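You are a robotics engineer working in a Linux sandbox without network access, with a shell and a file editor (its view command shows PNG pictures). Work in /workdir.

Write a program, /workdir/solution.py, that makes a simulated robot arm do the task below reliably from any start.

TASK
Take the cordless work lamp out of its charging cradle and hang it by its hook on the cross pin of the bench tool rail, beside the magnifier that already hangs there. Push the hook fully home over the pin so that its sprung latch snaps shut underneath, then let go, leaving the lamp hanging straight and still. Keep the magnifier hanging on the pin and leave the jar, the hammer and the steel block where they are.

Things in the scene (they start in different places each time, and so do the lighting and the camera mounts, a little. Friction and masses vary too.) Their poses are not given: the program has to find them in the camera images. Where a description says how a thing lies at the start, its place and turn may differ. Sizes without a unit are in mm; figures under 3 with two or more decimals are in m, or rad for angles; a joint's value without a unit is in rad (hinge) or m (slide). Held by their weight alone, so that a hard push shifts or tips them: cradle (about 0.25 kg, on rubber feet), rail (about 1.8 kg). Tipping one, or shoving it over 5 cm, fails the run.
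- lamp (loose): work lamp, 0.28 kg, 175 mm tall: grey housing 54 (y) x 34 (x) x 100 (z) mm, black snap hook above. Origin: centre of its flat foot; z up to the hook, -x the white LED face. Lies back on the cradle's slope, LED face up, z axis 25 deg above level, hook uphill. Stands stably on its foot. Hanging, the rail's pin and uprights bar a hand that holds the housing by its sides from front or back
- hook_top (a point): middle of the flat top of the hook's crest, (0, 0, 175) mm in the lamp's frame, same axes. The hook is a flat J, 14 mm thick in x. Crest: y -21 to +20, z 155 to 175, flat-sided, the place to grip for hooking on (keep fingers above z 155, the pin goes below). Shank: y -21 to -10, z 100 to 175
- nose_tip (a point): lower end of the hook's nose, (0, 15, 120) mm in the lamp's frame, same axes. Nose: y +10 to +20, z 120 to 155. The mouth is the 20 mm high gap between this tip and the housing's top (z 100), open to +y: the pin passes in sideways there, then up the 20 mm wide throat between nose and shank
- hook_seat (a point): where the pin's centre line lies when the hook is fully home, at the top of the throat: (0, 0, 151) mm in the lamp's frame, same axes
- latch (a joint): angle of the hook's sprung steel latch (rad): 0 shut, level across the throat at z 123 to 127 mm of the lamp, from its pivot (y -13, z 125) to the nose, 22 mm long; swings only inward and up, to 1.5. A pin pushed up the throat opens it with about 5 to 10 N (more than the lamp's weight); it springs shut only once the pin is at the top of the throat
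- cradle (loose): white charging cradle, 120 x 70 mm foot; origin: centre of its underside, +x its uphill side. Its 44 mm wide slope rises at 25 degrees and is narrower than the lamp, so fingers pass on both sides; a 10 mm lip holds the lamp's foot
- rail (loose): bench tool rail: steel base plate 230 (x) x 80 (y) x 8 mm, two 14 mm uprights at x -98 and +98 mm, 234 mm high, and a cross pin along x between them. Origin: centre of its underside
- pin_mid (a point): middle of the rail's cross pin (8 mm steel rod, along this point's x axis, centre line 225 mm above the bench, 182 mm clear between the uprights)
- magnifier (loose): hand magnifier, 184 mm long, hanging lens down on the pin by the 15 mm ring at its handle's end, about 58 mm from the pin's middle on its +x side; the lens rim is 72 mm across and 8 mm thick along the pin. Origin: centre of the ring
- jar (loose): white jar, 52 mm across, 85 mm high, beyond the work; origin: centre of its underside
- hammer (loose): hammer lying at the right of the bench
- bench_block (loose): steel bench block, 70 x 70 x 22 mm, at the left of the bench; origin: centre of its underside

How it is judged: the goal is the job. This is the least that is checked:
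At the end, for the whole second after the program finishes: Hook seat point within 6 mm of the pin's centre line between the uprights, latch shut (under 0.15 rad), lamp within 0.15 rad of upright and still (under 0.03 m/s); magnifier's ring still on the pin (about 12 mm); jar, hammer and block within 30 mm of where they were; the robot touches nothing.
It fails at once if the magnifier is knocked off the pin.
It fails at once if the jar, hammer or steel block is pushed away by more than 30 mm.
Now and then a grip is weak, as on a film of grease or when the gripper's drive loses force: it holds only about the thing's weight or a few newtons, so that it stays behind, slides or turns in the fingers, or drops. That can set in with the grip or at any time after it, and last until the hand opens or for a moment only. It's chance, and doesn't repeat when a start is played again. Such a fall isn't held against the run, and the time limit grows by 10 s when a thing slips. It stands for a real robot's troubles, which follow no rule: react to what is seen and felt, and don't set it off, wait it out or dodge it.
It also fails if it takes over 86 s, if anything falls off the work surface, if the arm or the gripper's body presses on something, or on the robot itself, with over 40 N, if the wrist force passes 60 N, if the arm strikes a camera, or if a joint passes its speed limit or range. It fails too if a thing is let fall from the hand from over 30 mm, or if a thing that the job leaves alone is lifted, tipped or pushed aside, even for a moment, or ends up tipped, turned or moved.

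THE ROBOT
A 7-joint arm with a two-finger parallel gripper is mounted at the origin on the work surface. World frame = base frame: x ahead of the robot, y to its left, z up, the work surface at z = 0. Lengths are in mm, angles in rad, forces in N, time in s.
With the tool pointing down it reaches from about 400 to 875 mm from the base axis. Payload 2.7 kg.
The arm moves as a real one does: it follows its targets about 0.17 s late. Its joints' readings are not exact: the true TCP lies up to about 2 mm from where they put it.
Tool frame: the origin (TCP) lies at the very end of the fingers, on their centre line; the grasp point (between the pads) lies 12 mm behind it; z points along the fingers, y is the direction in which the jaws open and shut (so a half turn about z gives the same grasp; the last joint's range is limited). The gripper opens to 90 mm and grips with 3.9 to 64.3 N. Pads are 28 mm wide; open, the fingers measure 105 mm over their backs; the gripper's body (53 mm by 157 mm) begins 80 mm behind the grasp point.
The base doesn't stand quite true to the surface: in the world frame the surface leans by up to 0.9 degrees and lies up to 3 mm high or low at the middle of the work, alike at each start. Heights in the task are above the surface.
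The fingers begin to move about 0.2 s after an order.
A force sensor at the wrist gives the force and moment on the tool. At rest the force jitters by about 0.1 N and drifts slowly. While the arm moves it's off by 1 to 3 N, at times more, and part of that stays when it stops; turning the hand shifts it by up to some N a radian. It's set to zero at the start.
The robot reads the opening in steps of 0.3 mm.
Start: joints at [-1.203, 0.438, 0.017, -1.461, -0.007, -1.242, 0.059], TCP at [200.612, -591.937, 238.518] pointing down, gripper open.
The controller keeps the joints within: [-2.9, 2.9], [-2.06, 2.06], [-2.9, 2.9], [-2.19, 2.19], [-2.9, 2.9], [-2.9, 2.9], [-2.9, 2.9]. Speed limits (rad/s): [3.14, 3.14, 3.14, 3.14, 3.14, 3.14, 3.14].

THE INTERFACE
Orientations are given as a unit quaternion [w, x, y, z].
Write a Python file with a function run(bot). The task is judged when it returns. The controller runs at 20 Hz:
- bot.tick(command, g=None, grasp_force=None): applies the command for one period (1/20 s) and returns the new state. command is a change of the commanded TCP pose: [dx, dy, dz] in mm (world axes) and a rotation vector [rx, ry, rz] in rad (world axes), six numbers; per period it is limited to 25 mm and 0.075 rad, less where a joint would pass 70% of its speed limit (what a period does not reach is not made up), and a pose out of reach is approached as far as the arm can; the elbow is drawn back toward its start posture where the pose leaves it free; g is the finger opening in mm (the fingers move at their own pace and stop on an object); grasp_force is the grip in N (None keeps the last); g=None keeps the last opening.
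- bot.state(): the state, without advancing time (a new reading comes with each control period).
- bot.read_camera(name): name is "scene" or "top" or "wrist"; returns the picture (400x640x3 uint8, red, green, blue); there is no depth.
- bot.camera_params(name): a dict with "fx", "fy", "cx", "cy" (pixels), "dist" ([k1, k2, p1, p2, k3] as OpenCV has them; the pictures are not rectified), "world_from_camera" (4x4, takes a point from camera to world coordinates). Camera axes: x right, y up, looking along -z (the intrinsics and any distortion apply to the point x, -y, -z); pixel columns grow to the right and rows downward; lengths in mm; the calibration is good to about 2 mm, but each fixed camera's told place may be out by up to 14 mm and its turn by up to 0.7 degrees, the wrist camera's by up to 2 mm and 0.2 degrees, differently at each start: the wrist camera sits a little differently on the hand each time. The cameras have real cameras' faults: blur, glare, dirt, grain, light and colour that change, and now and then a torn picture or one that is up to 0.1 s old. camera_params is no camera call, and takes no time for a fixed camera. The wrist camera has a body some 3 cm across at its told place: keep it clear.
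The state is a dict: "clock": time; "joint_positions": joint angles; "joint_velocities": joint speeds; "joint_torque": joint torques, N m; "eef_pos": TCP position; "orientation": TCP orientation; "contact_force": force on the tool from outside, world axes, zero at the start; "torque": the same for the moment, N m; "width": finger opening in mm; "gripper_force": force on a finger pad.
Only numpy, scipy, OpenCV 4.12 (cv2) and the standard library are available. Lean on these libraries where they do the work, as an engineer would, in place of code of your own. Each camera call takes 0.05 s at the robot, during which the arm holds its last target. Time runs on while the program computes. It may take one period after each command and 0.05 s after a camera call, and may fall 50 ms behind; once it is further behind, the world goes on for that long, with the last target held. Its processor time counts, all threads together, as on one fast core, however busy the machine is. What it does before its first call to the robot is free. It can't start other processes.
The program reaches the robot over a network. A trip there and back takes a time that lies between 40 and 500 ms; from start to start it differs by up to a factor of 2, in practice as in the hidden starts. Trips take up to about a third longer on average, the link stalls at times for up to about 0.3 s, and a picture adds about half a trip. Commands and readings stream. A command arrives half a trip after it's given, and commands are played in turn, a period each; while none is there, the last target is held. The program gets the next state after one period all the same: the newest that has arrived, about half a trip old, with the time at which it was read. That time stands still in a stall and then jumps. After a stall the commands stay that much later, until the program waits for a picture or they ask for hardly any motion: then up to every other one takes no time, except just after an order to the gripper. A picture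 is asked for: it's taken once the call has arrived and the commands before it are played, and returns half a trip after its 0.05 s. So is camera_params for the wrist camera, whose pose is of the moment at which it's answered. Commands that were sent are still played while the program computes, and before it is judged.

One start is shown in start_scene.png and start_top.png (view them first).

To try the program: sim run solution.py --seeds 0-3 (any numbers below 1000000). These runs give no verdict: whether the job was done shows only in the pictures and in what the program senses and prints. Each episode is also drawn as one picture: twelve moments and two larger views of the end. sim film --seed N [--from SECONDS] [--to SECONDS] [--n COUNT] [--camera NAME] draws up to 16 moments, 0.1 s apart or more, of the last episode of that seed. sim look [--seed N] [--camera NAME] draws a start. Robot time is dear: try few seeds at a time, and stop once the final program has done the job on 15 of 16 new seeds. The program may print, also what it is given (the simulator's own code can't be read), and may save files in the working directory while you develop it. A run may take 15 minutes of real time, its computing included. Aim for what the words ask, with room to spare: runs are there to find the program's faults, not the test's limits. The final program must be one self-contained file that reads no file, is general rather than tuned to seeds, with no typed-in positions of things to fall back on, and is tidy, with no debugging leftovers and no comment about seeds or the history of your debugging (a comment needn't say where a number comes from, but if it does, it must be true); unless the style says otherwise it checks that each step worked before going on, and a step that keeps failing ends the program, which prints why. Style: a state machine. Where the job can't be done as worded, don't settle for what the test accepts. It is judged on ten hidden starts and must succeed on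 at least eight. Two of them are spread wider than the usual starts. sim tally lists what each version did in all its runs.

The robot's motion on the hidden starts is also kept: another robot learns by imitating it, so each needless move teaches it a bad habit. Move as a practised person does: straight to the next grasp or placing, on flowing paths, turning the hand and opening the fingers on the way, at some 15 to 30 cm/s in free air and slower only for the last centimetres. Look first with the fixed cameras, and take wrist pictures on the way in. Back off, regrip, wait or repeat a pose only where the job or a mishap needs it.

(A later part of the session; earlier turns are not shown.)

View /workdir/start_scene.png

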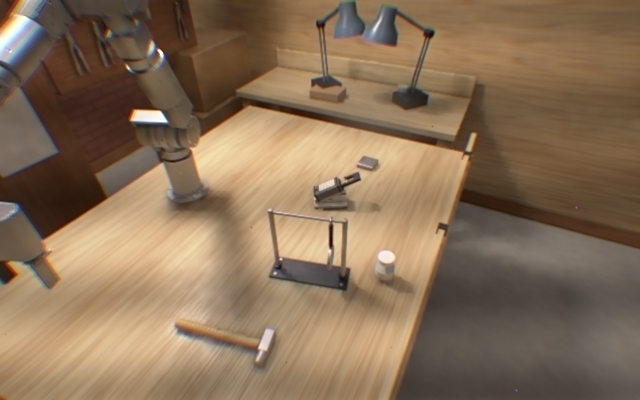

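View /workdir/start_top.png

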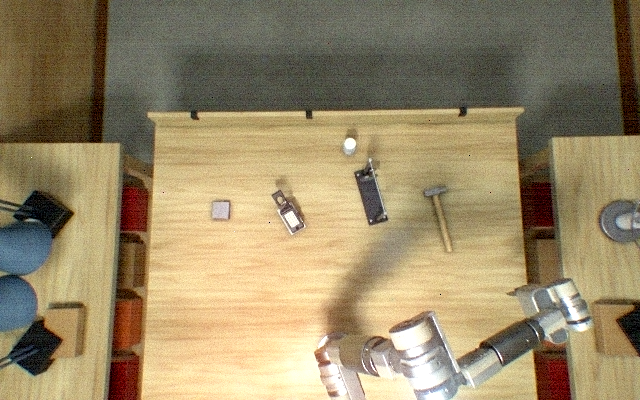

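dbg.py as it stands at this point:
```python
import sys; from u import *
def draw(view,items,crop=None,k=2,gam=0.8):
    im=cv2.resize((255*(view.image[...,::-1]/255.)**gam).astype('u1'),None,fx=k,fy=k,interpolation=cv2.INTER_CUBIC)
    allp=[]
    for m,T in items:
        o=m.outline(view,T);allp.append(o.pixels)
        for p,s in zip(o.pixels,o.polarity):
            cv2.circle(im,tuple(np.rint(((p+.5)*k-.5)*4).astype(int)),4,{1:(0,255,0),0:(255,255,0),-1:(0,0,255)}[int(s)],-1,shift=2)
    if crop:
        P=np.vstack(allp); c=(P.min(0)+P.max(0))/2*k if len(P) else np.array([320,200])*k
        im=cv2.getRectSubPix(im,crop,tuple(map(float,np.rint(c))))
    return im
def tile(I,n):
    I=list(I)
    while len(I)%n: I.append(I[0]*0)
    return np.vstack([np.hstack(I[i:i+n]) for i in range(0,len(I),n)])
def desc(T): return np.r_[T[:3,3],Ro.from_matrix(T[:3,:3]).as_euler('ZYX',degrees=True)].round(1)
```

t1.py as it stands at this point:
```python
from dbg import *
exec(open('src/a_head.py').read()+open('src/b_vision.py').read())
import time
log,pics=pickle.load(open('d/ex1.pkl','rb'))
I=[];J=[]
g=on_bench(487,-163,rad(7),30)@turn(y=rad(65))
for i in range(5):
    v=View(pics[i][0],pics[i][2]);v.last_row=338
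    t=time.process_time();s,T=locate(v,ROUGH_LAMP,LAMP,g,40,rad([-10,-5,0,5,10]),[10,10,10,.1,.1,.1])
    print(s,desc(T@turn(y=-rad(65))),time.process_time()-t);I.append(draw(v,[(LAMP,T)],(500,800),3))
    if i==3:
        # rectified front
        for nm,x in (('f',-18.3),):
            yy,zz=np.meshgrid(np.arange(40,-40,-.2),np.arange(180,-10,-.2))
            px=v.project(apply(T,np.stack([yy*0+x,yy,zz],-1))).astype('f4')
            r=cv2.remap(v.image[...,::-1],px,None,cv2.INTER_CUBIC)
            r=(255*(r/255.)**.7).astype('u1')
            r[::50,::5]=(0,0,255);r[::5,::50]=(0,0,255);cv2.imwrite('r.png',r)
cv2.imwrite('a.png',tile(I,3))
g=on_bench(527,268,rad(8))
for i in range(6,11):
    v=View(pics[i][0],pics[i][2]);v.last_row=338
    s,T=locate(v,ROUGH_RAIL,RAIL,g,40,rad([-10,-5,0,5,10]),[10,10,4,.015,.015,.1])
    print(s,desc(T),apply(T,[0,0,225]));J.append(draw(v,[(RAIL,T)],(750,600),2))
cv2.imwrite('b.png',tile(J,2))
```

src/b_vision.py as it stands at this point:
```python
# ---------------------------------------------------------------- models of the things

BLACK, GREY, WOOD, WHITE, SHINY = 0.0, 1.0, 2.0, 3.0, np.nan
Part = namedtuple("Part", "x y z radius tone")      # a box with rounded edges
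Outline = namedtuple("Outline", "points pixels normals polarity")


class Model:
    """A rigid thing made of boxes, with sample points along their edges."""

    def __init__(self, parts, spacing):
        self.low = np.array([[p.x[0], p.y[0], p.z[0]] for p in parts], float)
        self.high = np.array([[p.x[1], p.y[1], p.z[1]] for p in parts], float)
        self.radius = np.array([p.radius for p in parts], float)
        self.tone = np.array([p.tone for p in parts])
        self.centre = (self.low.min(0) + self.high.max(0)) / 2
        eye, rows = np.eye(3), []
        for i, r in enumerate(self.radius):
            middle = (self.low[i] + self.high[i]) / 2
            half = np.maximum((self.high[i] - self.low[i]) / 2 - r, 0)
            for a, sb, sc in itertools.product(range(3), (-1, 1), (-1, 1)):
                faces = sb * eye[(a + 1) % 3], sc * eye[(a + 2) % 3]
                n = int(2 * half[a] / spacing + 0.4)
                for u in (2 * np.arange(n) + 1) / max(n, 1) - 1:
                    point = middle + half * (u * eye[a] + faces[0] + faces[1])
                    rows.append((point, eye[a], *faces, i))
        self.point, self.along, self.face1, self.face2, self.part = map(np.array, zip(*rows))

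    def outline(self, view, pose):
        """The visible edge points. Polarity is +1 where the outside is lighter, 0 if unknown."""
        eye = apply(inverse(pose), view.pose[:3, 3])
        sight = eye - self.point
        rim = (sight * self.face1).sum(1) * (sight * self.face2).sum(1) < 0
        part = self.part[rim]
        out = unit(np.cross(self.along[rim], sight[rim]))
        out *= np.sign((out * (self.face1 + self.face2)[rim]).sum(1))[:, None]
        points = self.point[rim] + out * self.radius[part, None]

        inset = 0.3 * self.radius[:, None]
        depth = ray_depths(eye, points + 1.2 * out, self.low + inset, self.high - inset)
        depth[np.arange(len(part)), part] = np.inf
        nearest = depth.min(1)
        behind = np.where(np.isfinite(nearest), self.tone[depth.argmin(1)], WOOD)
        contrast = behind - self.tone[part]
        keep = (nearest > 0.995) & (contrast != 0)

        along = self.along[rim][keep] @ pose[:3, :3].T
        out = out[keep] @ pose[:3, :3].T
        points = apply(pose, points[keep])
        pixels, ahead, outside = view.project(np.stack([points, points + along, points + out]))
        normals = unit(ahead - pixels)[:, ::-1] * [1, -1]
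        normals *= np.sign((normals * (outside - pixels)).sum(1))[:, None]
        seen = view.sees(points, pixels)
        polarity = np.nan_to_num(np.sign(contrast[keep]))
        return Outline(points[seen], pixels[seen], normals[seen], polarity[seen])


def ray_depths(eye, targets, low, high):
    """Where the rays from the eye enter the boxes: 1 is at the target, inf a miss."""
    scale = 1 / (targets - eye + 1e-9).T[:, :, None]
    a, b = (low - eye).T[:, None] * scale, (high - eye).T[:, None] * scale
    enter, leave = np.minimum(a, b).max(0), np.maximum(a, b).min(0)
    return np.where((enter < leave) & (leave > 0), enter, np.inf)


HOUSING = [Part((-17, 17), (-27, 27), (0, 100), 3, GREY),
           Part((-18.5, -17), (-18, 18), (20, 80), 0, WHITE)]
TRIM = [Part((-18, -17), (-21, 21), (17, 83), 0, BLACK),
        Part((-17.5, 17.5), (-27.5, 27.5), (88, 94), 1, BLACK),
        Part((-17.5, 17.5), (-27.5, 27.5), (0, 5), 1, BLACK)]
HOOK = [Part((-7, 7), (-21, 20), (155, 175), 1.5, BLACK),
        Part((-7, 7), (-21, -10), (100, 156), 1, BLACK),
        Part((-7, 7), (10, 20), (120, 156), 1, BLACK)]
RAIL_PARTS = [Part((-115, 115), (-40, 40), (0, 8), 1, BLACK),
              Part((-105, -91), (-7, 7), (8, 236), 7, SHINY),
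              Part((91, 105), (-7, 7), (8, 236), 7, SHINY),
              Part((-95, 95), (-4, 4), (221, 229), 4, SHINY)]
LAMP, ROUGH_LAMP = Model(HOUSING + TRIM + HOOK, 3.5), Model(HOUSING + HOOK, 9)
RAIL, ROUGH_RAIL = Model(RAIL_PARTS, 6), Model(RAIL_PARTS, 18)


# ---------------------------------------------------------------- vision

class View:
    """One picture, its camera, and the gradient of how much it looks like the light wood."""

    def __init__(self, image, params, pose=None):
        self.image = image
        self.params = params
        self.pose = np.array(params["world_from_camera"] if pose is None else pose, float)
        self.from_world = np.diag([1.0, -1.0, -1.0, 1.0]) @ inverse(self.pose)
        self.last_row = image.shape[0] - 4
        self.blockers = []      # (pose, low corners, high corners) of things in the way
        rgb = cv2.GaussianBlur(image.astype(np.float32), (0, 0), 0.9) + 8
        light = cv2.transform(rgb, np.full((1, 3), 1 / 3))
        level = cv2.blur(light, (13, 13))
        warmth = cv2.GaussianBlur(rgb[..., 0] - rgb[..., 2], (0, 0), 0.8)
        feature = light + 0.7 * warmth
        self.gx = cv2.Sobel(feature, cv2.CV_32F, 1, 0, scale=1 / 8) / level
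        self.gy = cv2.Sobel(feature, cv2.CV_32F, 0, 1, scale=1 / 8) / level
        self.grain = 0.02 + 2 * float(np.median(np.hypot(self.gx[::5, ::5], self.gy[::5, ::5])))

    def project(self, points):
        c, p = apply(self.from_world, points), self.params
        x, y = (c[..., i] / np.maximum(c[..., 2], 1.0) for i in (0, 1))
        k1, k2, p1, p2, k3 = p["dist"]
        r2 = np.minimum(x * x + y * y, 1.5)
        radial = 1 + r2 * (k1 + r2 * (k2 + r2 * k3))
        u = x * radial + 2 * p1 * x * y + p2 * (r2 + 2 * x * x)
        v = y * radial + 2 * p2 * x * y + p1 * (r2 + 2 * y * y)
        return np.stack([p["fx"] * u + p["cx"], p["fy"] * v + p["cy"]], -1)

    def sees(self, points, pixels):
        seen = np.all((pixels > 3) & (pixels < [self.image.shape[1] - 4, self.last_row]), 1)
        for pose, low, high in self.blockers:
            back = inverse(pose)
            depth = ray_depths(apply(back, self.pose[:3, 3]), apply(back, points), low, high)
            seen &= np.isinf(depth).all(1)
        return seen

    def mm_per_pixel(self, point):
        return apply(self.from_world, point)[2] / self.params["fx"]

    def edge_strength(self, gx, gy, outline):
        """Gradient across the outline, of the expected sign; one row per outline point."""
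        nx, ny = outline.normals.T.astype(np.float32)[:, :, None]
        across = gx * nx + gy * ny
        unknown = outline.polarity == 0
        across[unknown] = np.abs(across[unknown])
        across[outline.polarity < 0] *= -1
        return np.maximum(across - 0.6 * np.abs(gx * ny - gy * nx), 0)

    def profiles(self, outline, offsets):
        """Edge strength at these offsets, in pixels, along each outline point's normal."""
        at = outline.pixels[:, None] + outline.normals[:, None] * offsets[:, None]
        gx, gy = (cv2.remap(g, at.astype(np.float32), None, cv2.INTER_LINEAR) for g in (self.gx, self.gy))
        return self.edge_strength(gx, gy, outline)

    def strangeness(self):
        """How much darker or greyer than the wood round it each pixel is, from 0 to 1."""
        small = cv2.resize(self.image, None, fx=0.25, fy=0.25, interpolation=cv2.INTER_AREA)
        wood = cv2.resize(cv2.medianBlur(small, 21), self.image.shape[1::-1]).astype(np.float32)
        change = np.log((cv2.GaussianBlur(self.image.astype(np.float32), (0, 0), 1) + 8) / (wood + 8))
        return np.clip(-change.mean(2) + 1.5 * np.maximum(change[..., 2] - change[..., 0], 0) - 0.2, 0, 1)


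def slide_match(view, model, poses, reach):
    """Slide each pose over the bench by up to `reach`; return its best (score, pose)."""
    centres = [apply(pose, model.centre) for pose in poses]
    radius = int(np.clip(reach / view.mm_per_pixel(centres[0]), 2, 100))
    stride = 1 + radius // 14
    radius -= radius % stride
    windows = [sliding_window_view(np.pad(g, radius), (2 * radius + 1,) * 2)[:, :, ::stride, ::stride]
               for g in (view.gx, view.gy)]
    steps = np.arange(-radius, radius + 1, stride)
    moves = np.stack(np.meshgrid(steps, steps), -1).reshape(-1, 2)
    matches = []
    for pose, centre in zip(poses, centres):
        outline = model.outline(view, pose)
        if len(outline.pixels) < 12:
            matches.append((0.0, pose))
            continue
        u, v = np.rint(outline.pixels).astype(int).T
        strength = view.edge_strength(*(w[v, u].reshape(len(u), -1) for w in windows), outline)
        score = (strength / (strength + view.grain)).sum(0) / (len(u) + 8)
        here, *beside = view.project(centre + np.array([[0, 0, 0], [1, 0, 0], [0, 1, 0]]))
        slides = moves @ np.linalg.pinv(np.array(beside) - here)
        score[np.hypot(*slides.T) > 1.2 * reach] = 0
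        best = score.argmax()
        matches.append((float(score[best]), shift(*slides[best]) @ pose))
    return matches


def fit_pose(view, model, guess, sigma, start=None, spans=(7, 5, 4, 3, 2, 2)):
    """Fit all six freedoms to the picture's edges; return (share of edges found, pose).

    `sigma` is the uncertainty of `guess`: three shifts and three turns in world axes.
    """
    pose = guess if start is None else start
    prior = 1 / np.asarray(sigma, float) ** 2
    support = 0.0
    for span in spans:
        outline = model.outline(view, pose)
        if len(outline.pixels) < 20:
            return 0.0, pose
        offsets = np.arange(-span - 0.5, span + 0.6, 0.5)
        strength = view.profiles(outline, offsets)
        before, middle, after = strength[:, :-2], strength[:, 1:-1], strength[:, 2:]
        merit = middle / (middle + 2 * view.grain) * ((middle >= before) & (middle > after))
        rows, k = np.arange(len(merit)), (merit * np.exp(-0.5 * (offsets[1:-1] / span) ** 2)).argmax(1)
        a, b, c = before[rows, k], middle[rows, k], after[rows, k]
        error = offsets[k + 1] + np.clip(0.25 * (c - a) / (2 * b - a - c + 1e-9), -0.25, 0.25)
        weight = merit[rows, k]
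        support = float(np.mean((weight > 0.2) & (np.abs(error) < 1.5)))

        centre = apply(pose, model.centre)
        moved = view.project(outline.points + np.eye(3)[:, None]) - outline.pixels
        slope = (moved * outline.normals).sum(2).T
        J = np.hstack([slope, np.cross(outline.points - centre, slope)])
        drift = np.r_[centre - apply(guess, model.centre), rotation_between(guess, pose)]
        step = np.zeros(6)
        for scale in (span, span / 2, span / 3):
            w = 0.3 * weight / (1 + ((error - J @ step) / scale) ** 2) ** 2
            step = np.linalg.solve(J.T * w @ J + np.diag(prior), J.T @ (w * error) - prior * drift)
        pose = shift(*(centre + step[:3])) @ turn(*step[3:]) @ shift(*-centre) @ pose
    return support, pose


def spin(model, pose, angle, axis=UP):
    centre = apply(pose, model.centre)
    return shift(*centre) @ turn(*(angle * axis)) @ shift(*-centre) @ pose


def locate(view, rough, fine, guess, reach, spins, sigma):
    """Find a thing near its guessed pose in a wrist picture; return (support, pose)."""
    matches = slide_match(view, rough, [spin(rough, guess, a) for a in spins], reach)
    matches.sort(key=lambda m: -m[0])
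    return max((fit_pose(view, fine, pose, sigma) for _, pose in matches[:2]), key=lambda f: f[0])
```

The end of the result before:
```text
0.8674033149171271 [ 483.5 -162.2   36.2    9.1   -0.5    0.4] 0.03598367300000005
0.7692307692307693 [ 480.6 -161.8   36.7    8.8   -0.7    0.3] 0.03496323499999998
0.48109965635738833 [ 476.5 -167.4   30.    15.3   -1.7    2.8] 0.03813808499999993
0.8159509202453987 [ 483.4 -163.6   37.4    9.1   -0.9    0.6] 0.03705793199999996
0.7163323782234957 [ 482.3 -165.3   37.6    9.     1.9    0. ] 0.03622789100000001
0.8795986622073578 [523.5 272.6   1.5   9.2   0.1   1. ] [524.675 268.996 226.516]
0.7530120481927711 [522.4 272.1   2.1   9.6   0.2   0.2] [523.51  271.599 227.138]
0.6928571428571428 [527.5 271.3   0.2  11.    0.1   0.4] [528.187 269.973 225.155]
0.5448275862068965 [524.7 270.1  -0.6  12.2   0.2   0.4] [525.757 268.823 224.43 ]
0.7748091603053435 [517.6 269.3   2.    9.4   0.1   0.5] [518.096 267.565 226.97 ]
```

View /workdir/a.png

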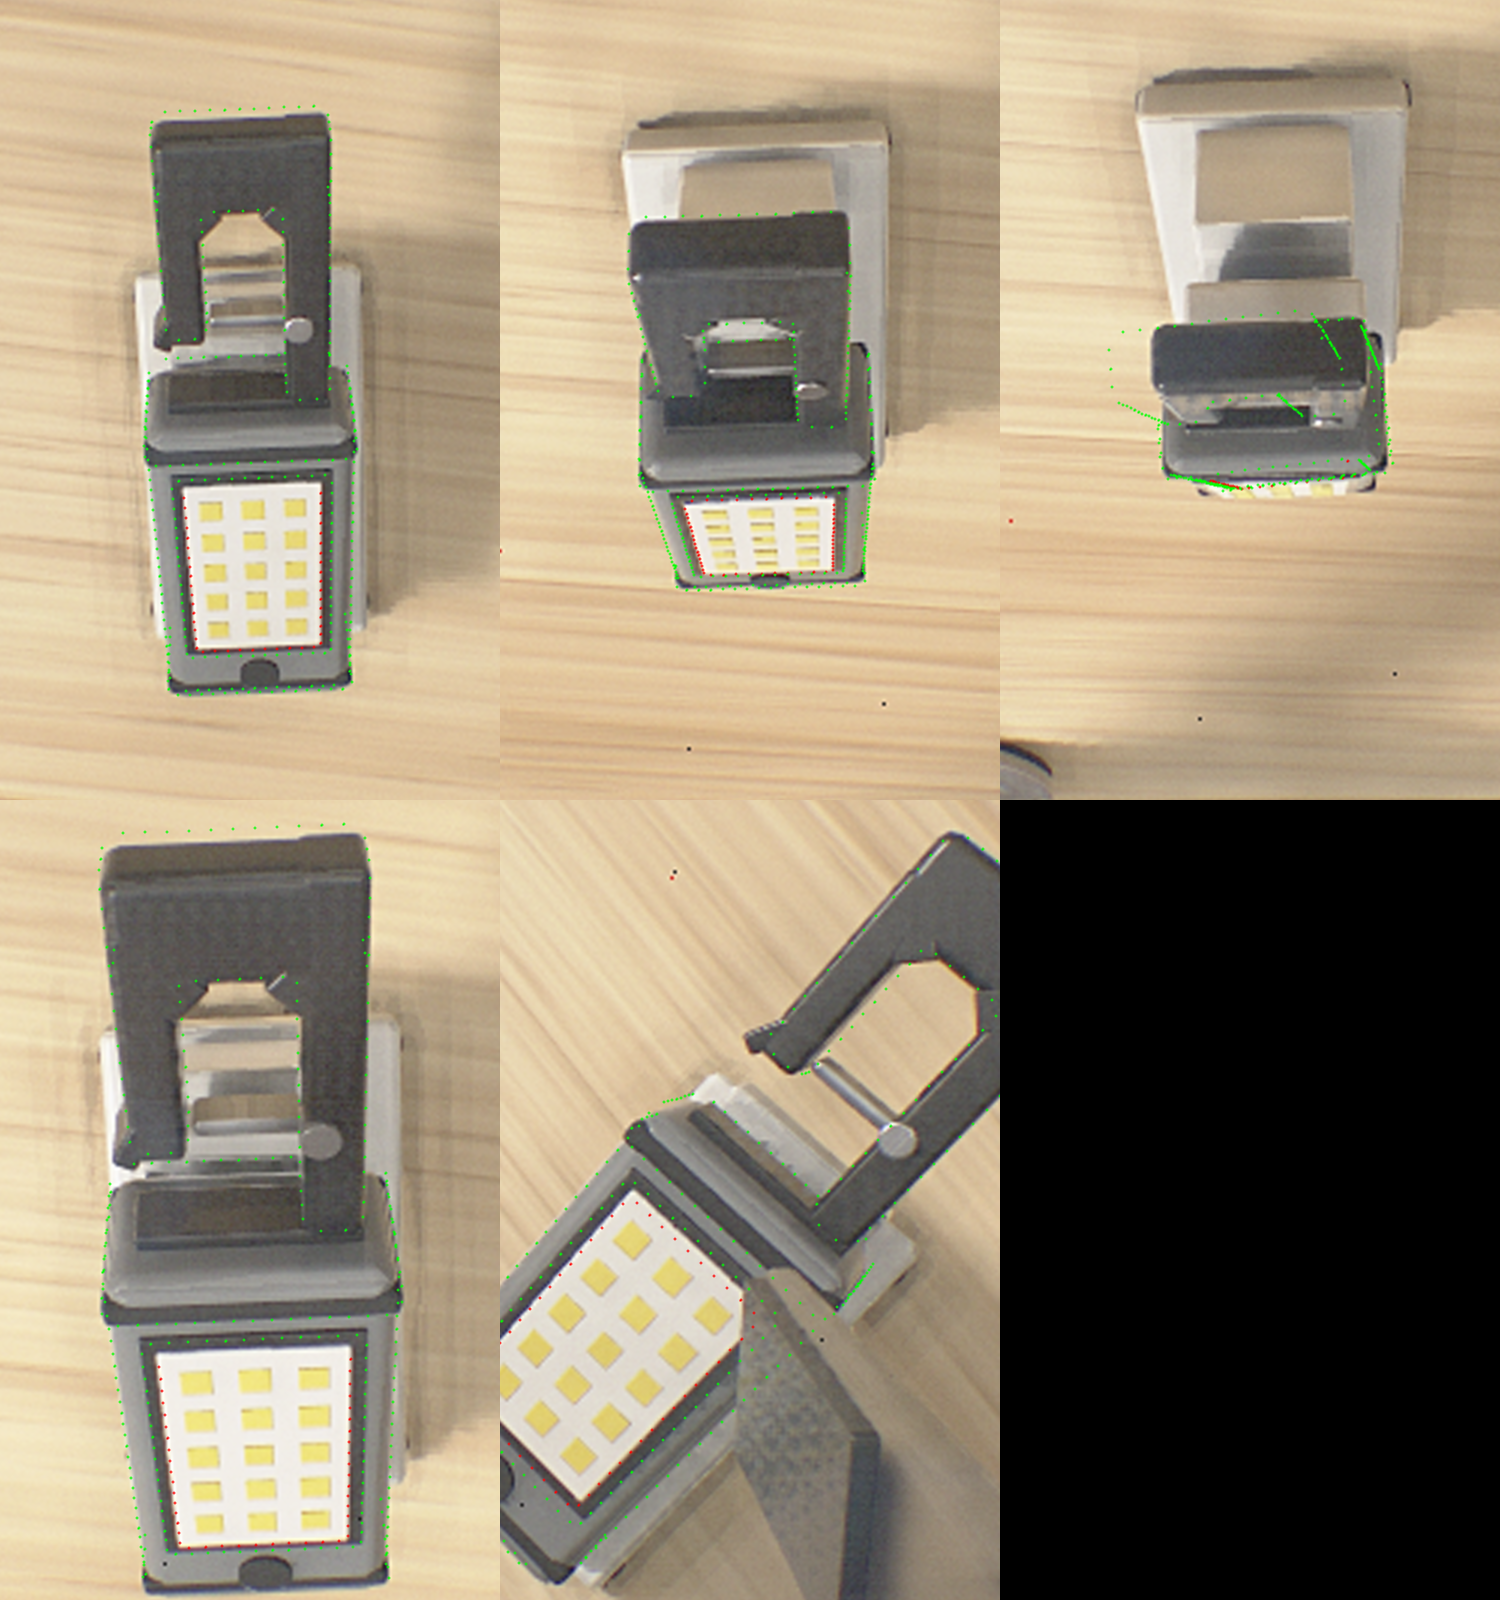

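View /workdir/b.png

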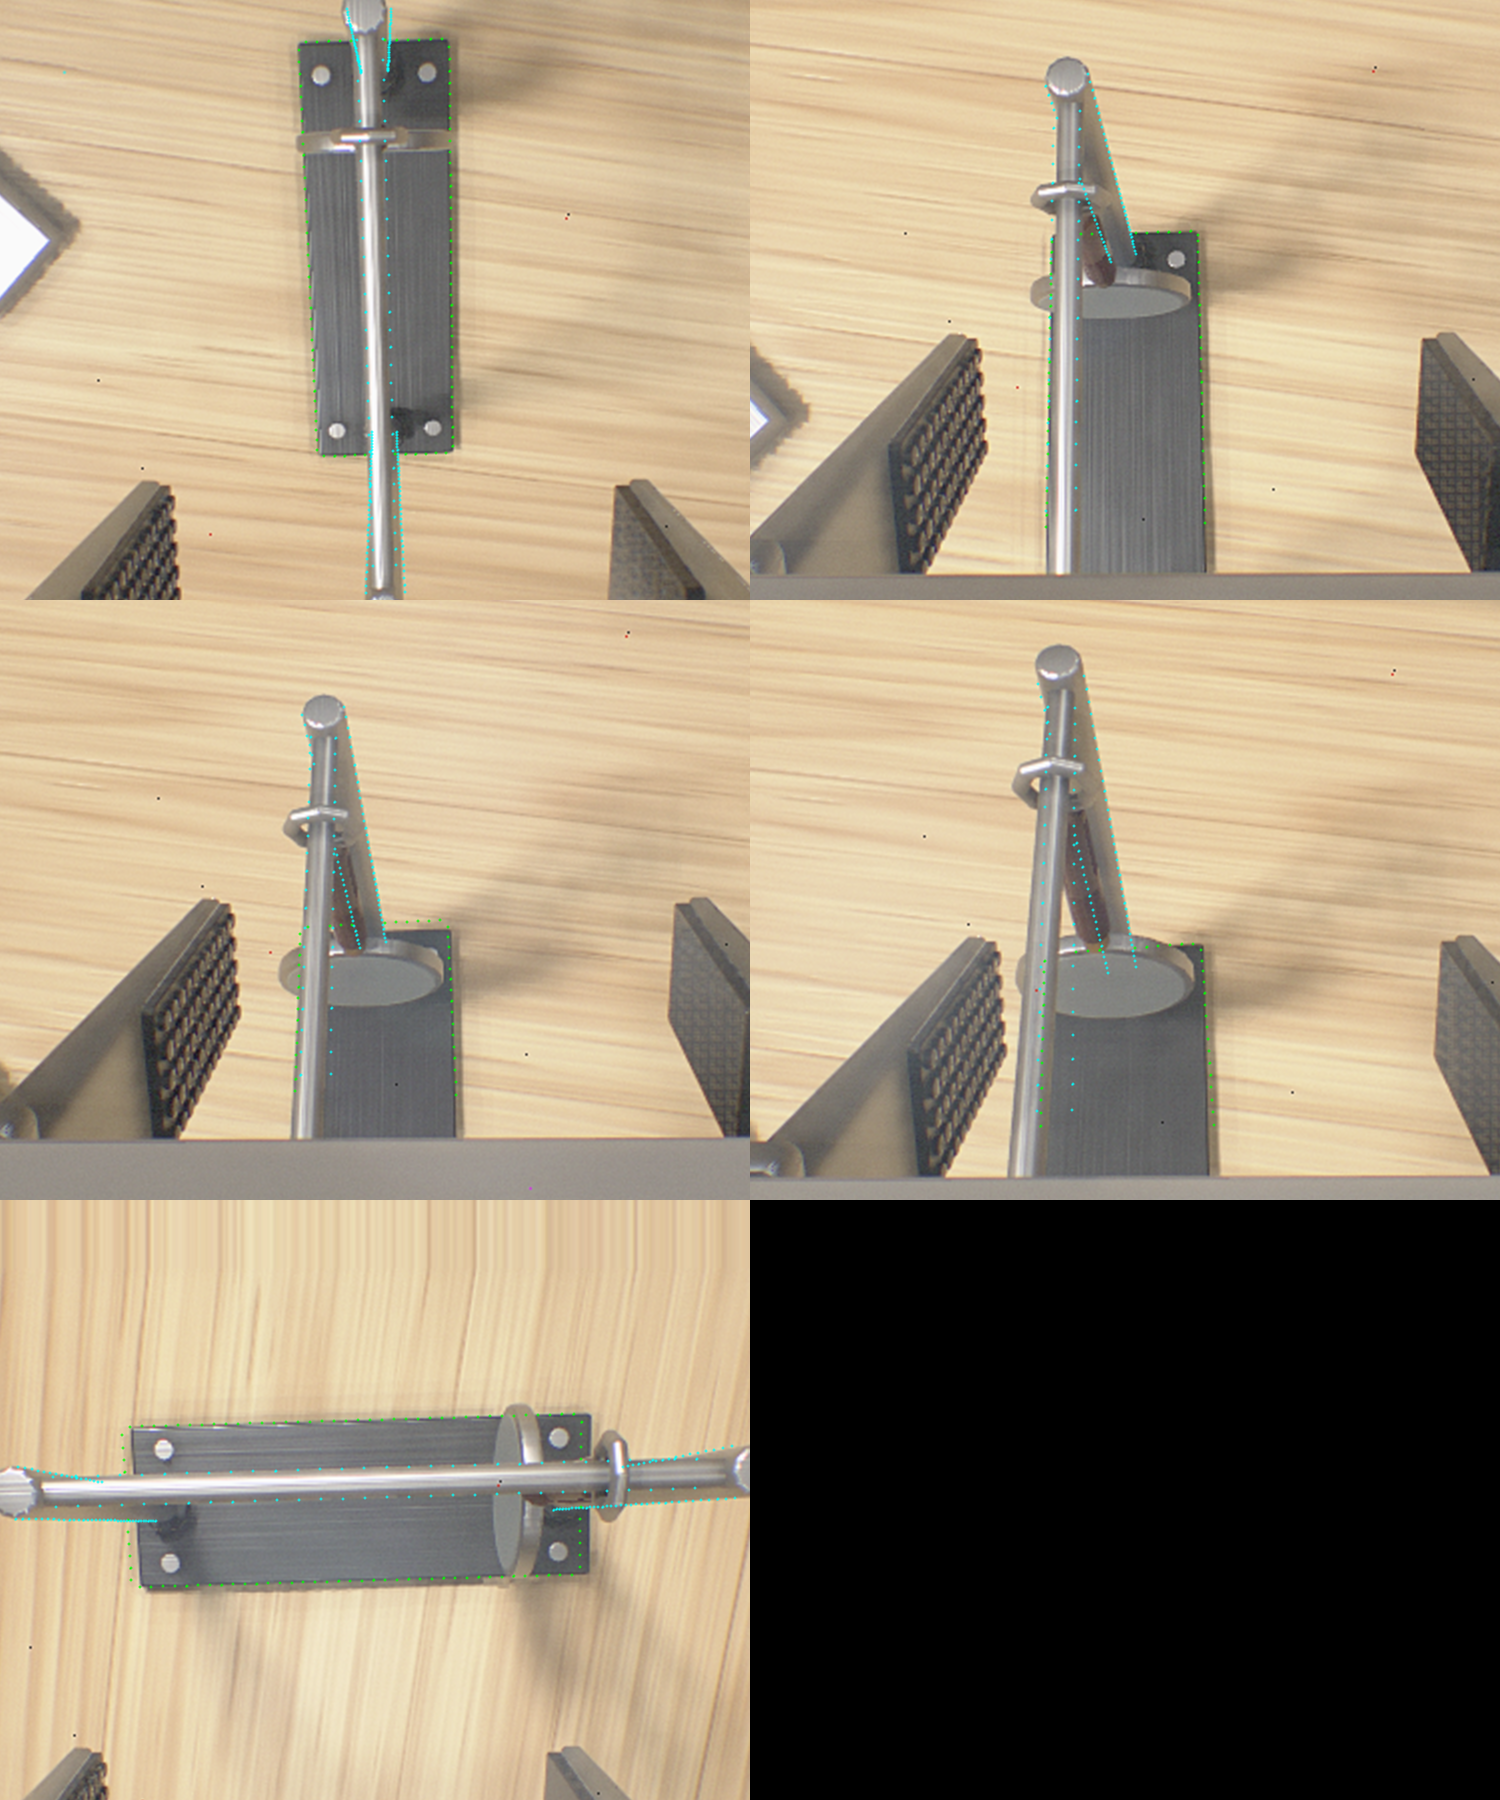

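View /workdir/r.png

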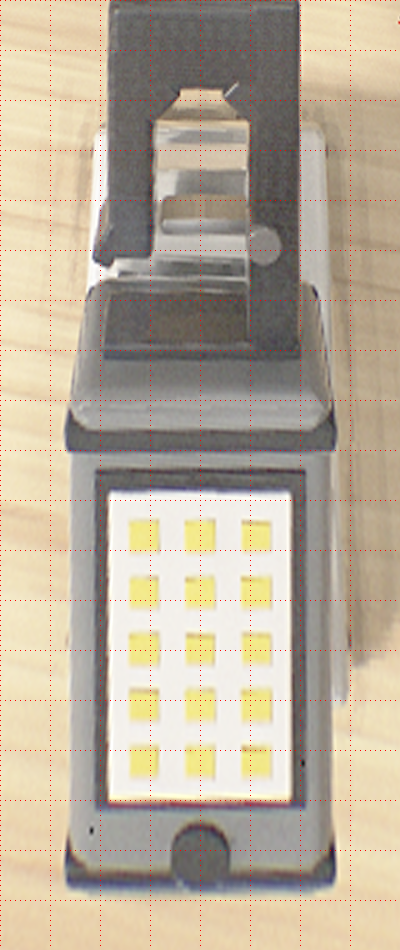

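```bash
cd /workdir; python3 - <<'E'
s=open('src/b_vision.py').read()
a=s.index('def slide_match');b=s.index('def fit_pose')
s=s[:a]+'''def slide_match(view, model, poses, reach, steps=10):
    """Slide each pose over the bench by up to `reach`; return its best (score, pose)."""
    grid = np.mgrid[-steps:steps + 1, -steps:steps + 1].reshape(2, -1).T
    slides = (grid[np.hypot(*grid.T) < steps + 0.5] * reach / steps).astype(np.float32)
    blur = 0.45 * reach / steps / view.mm_per_pixel(apply(poses[0], model.centre))
    gradient = cv2.GaussianBlur(view.gradient, (0, 0), blur) * float(np.hypot(1, blur / 1.5))
    matches = []
    for pose in poses:
        outline = model.outline(view, pose)
        if len(outline.pixels) < 12:
            matches.append((0.0, pose))
            continue
        slope = view.project(outline.points[:, None] + np.eye(3)[:2]) - outline.pixels[:, None]
        at = outline.pixels[:, None].astype(np.float32) + slides @ slope.astype(np.float32)
        strength = edge_strength(gradient, at, outline)
        score = (strength / (strength + view.grain)).sum(0) / (len(at) + 8)
        matches.append((float(score.max()), shift(*slides[score.argmax()]) @ pose))
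    return matches


def edge_strength(gradient, at, outline):
    """Gradient across the outline, of the expected sign, at a row of pixels per outline point."""
    gx, gy = cv2.split(cv2.remap(gradient, at.astype(np.float32), None, cv2.INTER_LINEAR))
    nx, ny = (outline.normals.T * outline.polarity).astype(np.float32)[:, :, None]
    return np.maximum(gx * nx + gy * ny - 0.6 * np.abs(gx * ny - gy * nx), 0)


'''+s[b:]
a=s.index('    def edge_strength');b=s.index('    def strangeness')
s=s[:a]+s[b:]
s=s.replace('''        strength = view.profiles(outline, offsets)
''','''        at = outline.pixels[:, None] + outline.normals[:, None] * offsets[:, None]
        strength = edge_strength(view.gradient, at, outline)
''')
a=s.index('        self.gx =');b=s.index('    def project')
s=s[:a]+'''        self.gradient = cv2.merge([cv2.Sobel(feature, cv2.CV_32F, 1 - i, i, scale=1 / 8) / level
                                   for i in (0, 1)])
        self.grain = 0.02 + 2 * float(np.median(np.linalg.norm(self.gradient[::5, ::5], axis=2)))

'''+s[b:]
s=s.replace('BLACK, GREY, WOOD, WHITE, SHINY = 0.0, 1.0, 2.0, 3.0, np.nan','BLACK, GREY, WOOD, WHITE = range(4)').replace('SHINY','GREY').replace('np.nan_to_num(np.sign(contrast[keep]))','np.sign(contrast[keep])').replace('is lighter, 0 if unknown','is lighter, else -1')
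a=s.index('    matches = slide_match(view, rough')
s=s[:a]+'''    matches = slide_match(view, rough, [spin(rough, guess, a) for a in spins], reach)
    leaders = [pose for _, pose in sorted(matches, key=lambda m: -m[0])[:2]]
    matches = slide_match(view, rough, [spin(rough, pose, a) for pose in leaders for a in rad([-2, 0, 2])], 8, 5)
    leaders = [pose for _, pose in sorted(matches, key=lambda m: -m[0])[:2]]
    return max((fit_pose(view, fine, pose, sigma) for pose in leaders), key=lambda f: f[0])


'''
open('src/b_vision.py','w').write(s)
E
sed -i '/sliding_window_view/d' src/a_head.py
cat > t2.py <<'E'
from dbg import *
exec(open('src/a_head.py').read()+open('src/b_vision.py').read())
log,pics=pickle.load(open('d/ex1.pkl','rb'))
V=[View(p[0],p[2]) for p in pics[:5]]
for v in V: v.last_row=338
names='wy w0 w1 wx by b0 b1 bx t0 t1 ty tx f0 f1 fy fx r hy hx top ht'.split()
x0=np.array([18.5,22,84,18.3,21,19,87,17.8,91,96,27.3,17.3,1,6,27.3,17.3,4,27,17,174.5,100])
def mk(x,sp=2):
    d=dict(zip(names,x));g=lambda k:(-d[k],d[k])
    return Model([Part(g('hx'),g('hy'),(0,d['ht']),d['r'],GREY),Part((-d['wx'],-17),g('wy'),(d['w0'],d['w1']),0,WHITE),
      Part((-d['bx'],-17),g('by'),(d['b0'],d['b1']),0,BLACK),Part(g('tx'),g('ty'),(d['t0'],d['t1']),1,BLACK),Part(g('fx'),g('fy'),(d['f0'],d['f1']),1,BLACK),
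      Part((-7,7),(-21,20),(155,d['top']),1.5,BLACK)]+HOOK[1:],sp)
g=on_bench(482,-163,rad(9),37)@turn(y=rad(65))
M=mk(x0);P=[fit_pose(v,M,g,[10,10,10,.1,.1,.1])[1] for v in V]
def sc(x):
    M=mk(x);t=0
    for v,T in zip(V,P):
        o=M.outline(v,T);e=edge_strength(v.gradient,o.pixels[:,None],o);t+=(e/(e+3*v.grain)).mean()
    return t
x=x0.copy()
for it in range(4):
    for i,n in enumerate(names):
        if n in('hy','hx','ht','top'):continue
        c=np.array([-1.5,-.7,-.3,0,.3,.7,1.5])*(1 if n[1:] in ('0','1') else .4)
        x[i]+=c[np.argmax([sc(x+np.eye(len(x))[i]*d) for d in c])]
    M=mk(x);F=[fit_pose(v,M,g,[10,10,10,.1,.1,.1],T) for v,T in zip(V,P)];P=[f[1] for f in F]
    print(dict(zip(names,x.round(1).tolist())),sc(x))
for s,T in F: print(s,desc(T@turn(y=-rad(65))))
cv2.imwrite('a.png',tile([draw(v,[(M,T)],(500,800),3) for v,T in zip(V,P)],3))
g=on_bench(527,268,rad(8))
for i in range(6,11):
    v=View(pics[i][0],pics[i][2]);v.last_row=338
    s,T=locate(v,ROUGH_RAIL,RAIL,g,40,rad([-10,-5,0,5,10]),[10,10,4,.015,.015,.1])
    print(s,desc(T),apply(T,[0,0,225]))
E
python3 t2.py
```

View /workdir/a.png

```text
{'wy': 18.2, 'w0': 22.7, 'w1': 83.3, 'wx': 17.7, 'by': 21.3, 'b0': 20.5, 'b1': 87.3, 'bx': 18.1, 't0': 89.5, 't1': 95.7, 'ty': 27.6, 'tx': 17.6, 'f0': 1.3, 'f1': 7.5, 'fy': 27.6, 'fx': 17.0, 'r': 3.4, 'hy': 27.0, 'hx': 17.0, 'top': 174.5, 'ht': 100.0} 2.6133065
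{'wy': 18.3, 'w0': 22.7, 'w1': 81.8, 'wx': 17.6, 'by': 21.3, 'b0': 19.8, 'b1': 87.0, 'bx': 18.1, 't0': 89.8, 't1': 95.0, 'ty': 27.7, 'tx': 17.9, 'f0': 1.3, 'f1': 9.0, 'fy': 27.7, 'fx': 16.9, 'r': 3.1, 'hy': 27.0, 'hx': 17.0, 'top': 174.5, 'ht': 100.0} 2.6729827
{'wy': 18.3, 'w0': 22.4, 'w1': 80.3, 'wx': 17.6, 'by': 21.4, 'b0': 19.8, 'b1': 87.0, 'bx': 18.1, 't0': 89.8, 't1': 95.0, 'ty': 27.7, 'tx': 18.0, 'f0': 1.0, 'f1': 10.5, 'fy': 27.7, 'fx': 16.8, 'r': 2.5, 'hy': 27.0, 'hx': 17.0, 'top': 174.5, 'ht': 100.0} 2.682937
{'wy': 18.3, 'w0': 22.1, 'w1': 79.6, 'wx': 17.7, 'by': 21.4, 'b0': 19.5, 'b1': 87.0, 'bx': 18.1, 't0': 89.8, 't1': 93.5, 'ty': 27.8, 'tx': 17.9, 'f0': 0.7, 'f1': 10.2, 'fy': 27.4, 'fx': 16.9, 'r': 1.9, 'hy': 27.0, 'hx': 17.0, 'top': 174.5, 'ht': 100.0} 2.6893559
0.9472868217054263 [ 482.  -162.4   35.1    9.1   -0.6    0.4]
0.8125 [ 479.  -161.8   35.8    9.    -0.5    0.7]
0.625 [ 499.  -160.5   43.2   10.1   -2.8    0.4]
0.8723776223776224 [ 480.9 -163.9   37.3    9.1    0.     0.5]
0.8739770867430442 [ 483.  -165.3   37.1    9.1   -0.6    0. ]
0.8333333333333334 [523.3 272.3   2.    9.4  -0.4   0.6] [522.249 269.559 226.946]
0.7345679012345679 [522.3 272.1   2.3   9.6   0.1   0.2] [522.993 271.473 227.314]
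0.7196969696969697 [522.2 271.5   1.    9.8  -0.    0.3] [522.275 270.102 226.02 ]
0.6771653543307087 [523.  273.2   0.7   9.9   0.1   0.3] [523.556 272.325 225.722]
0.7951807228915663 [522.  269.9   3.    9.5  -0.1   0.4] [521.983 268.194 228.033]
```

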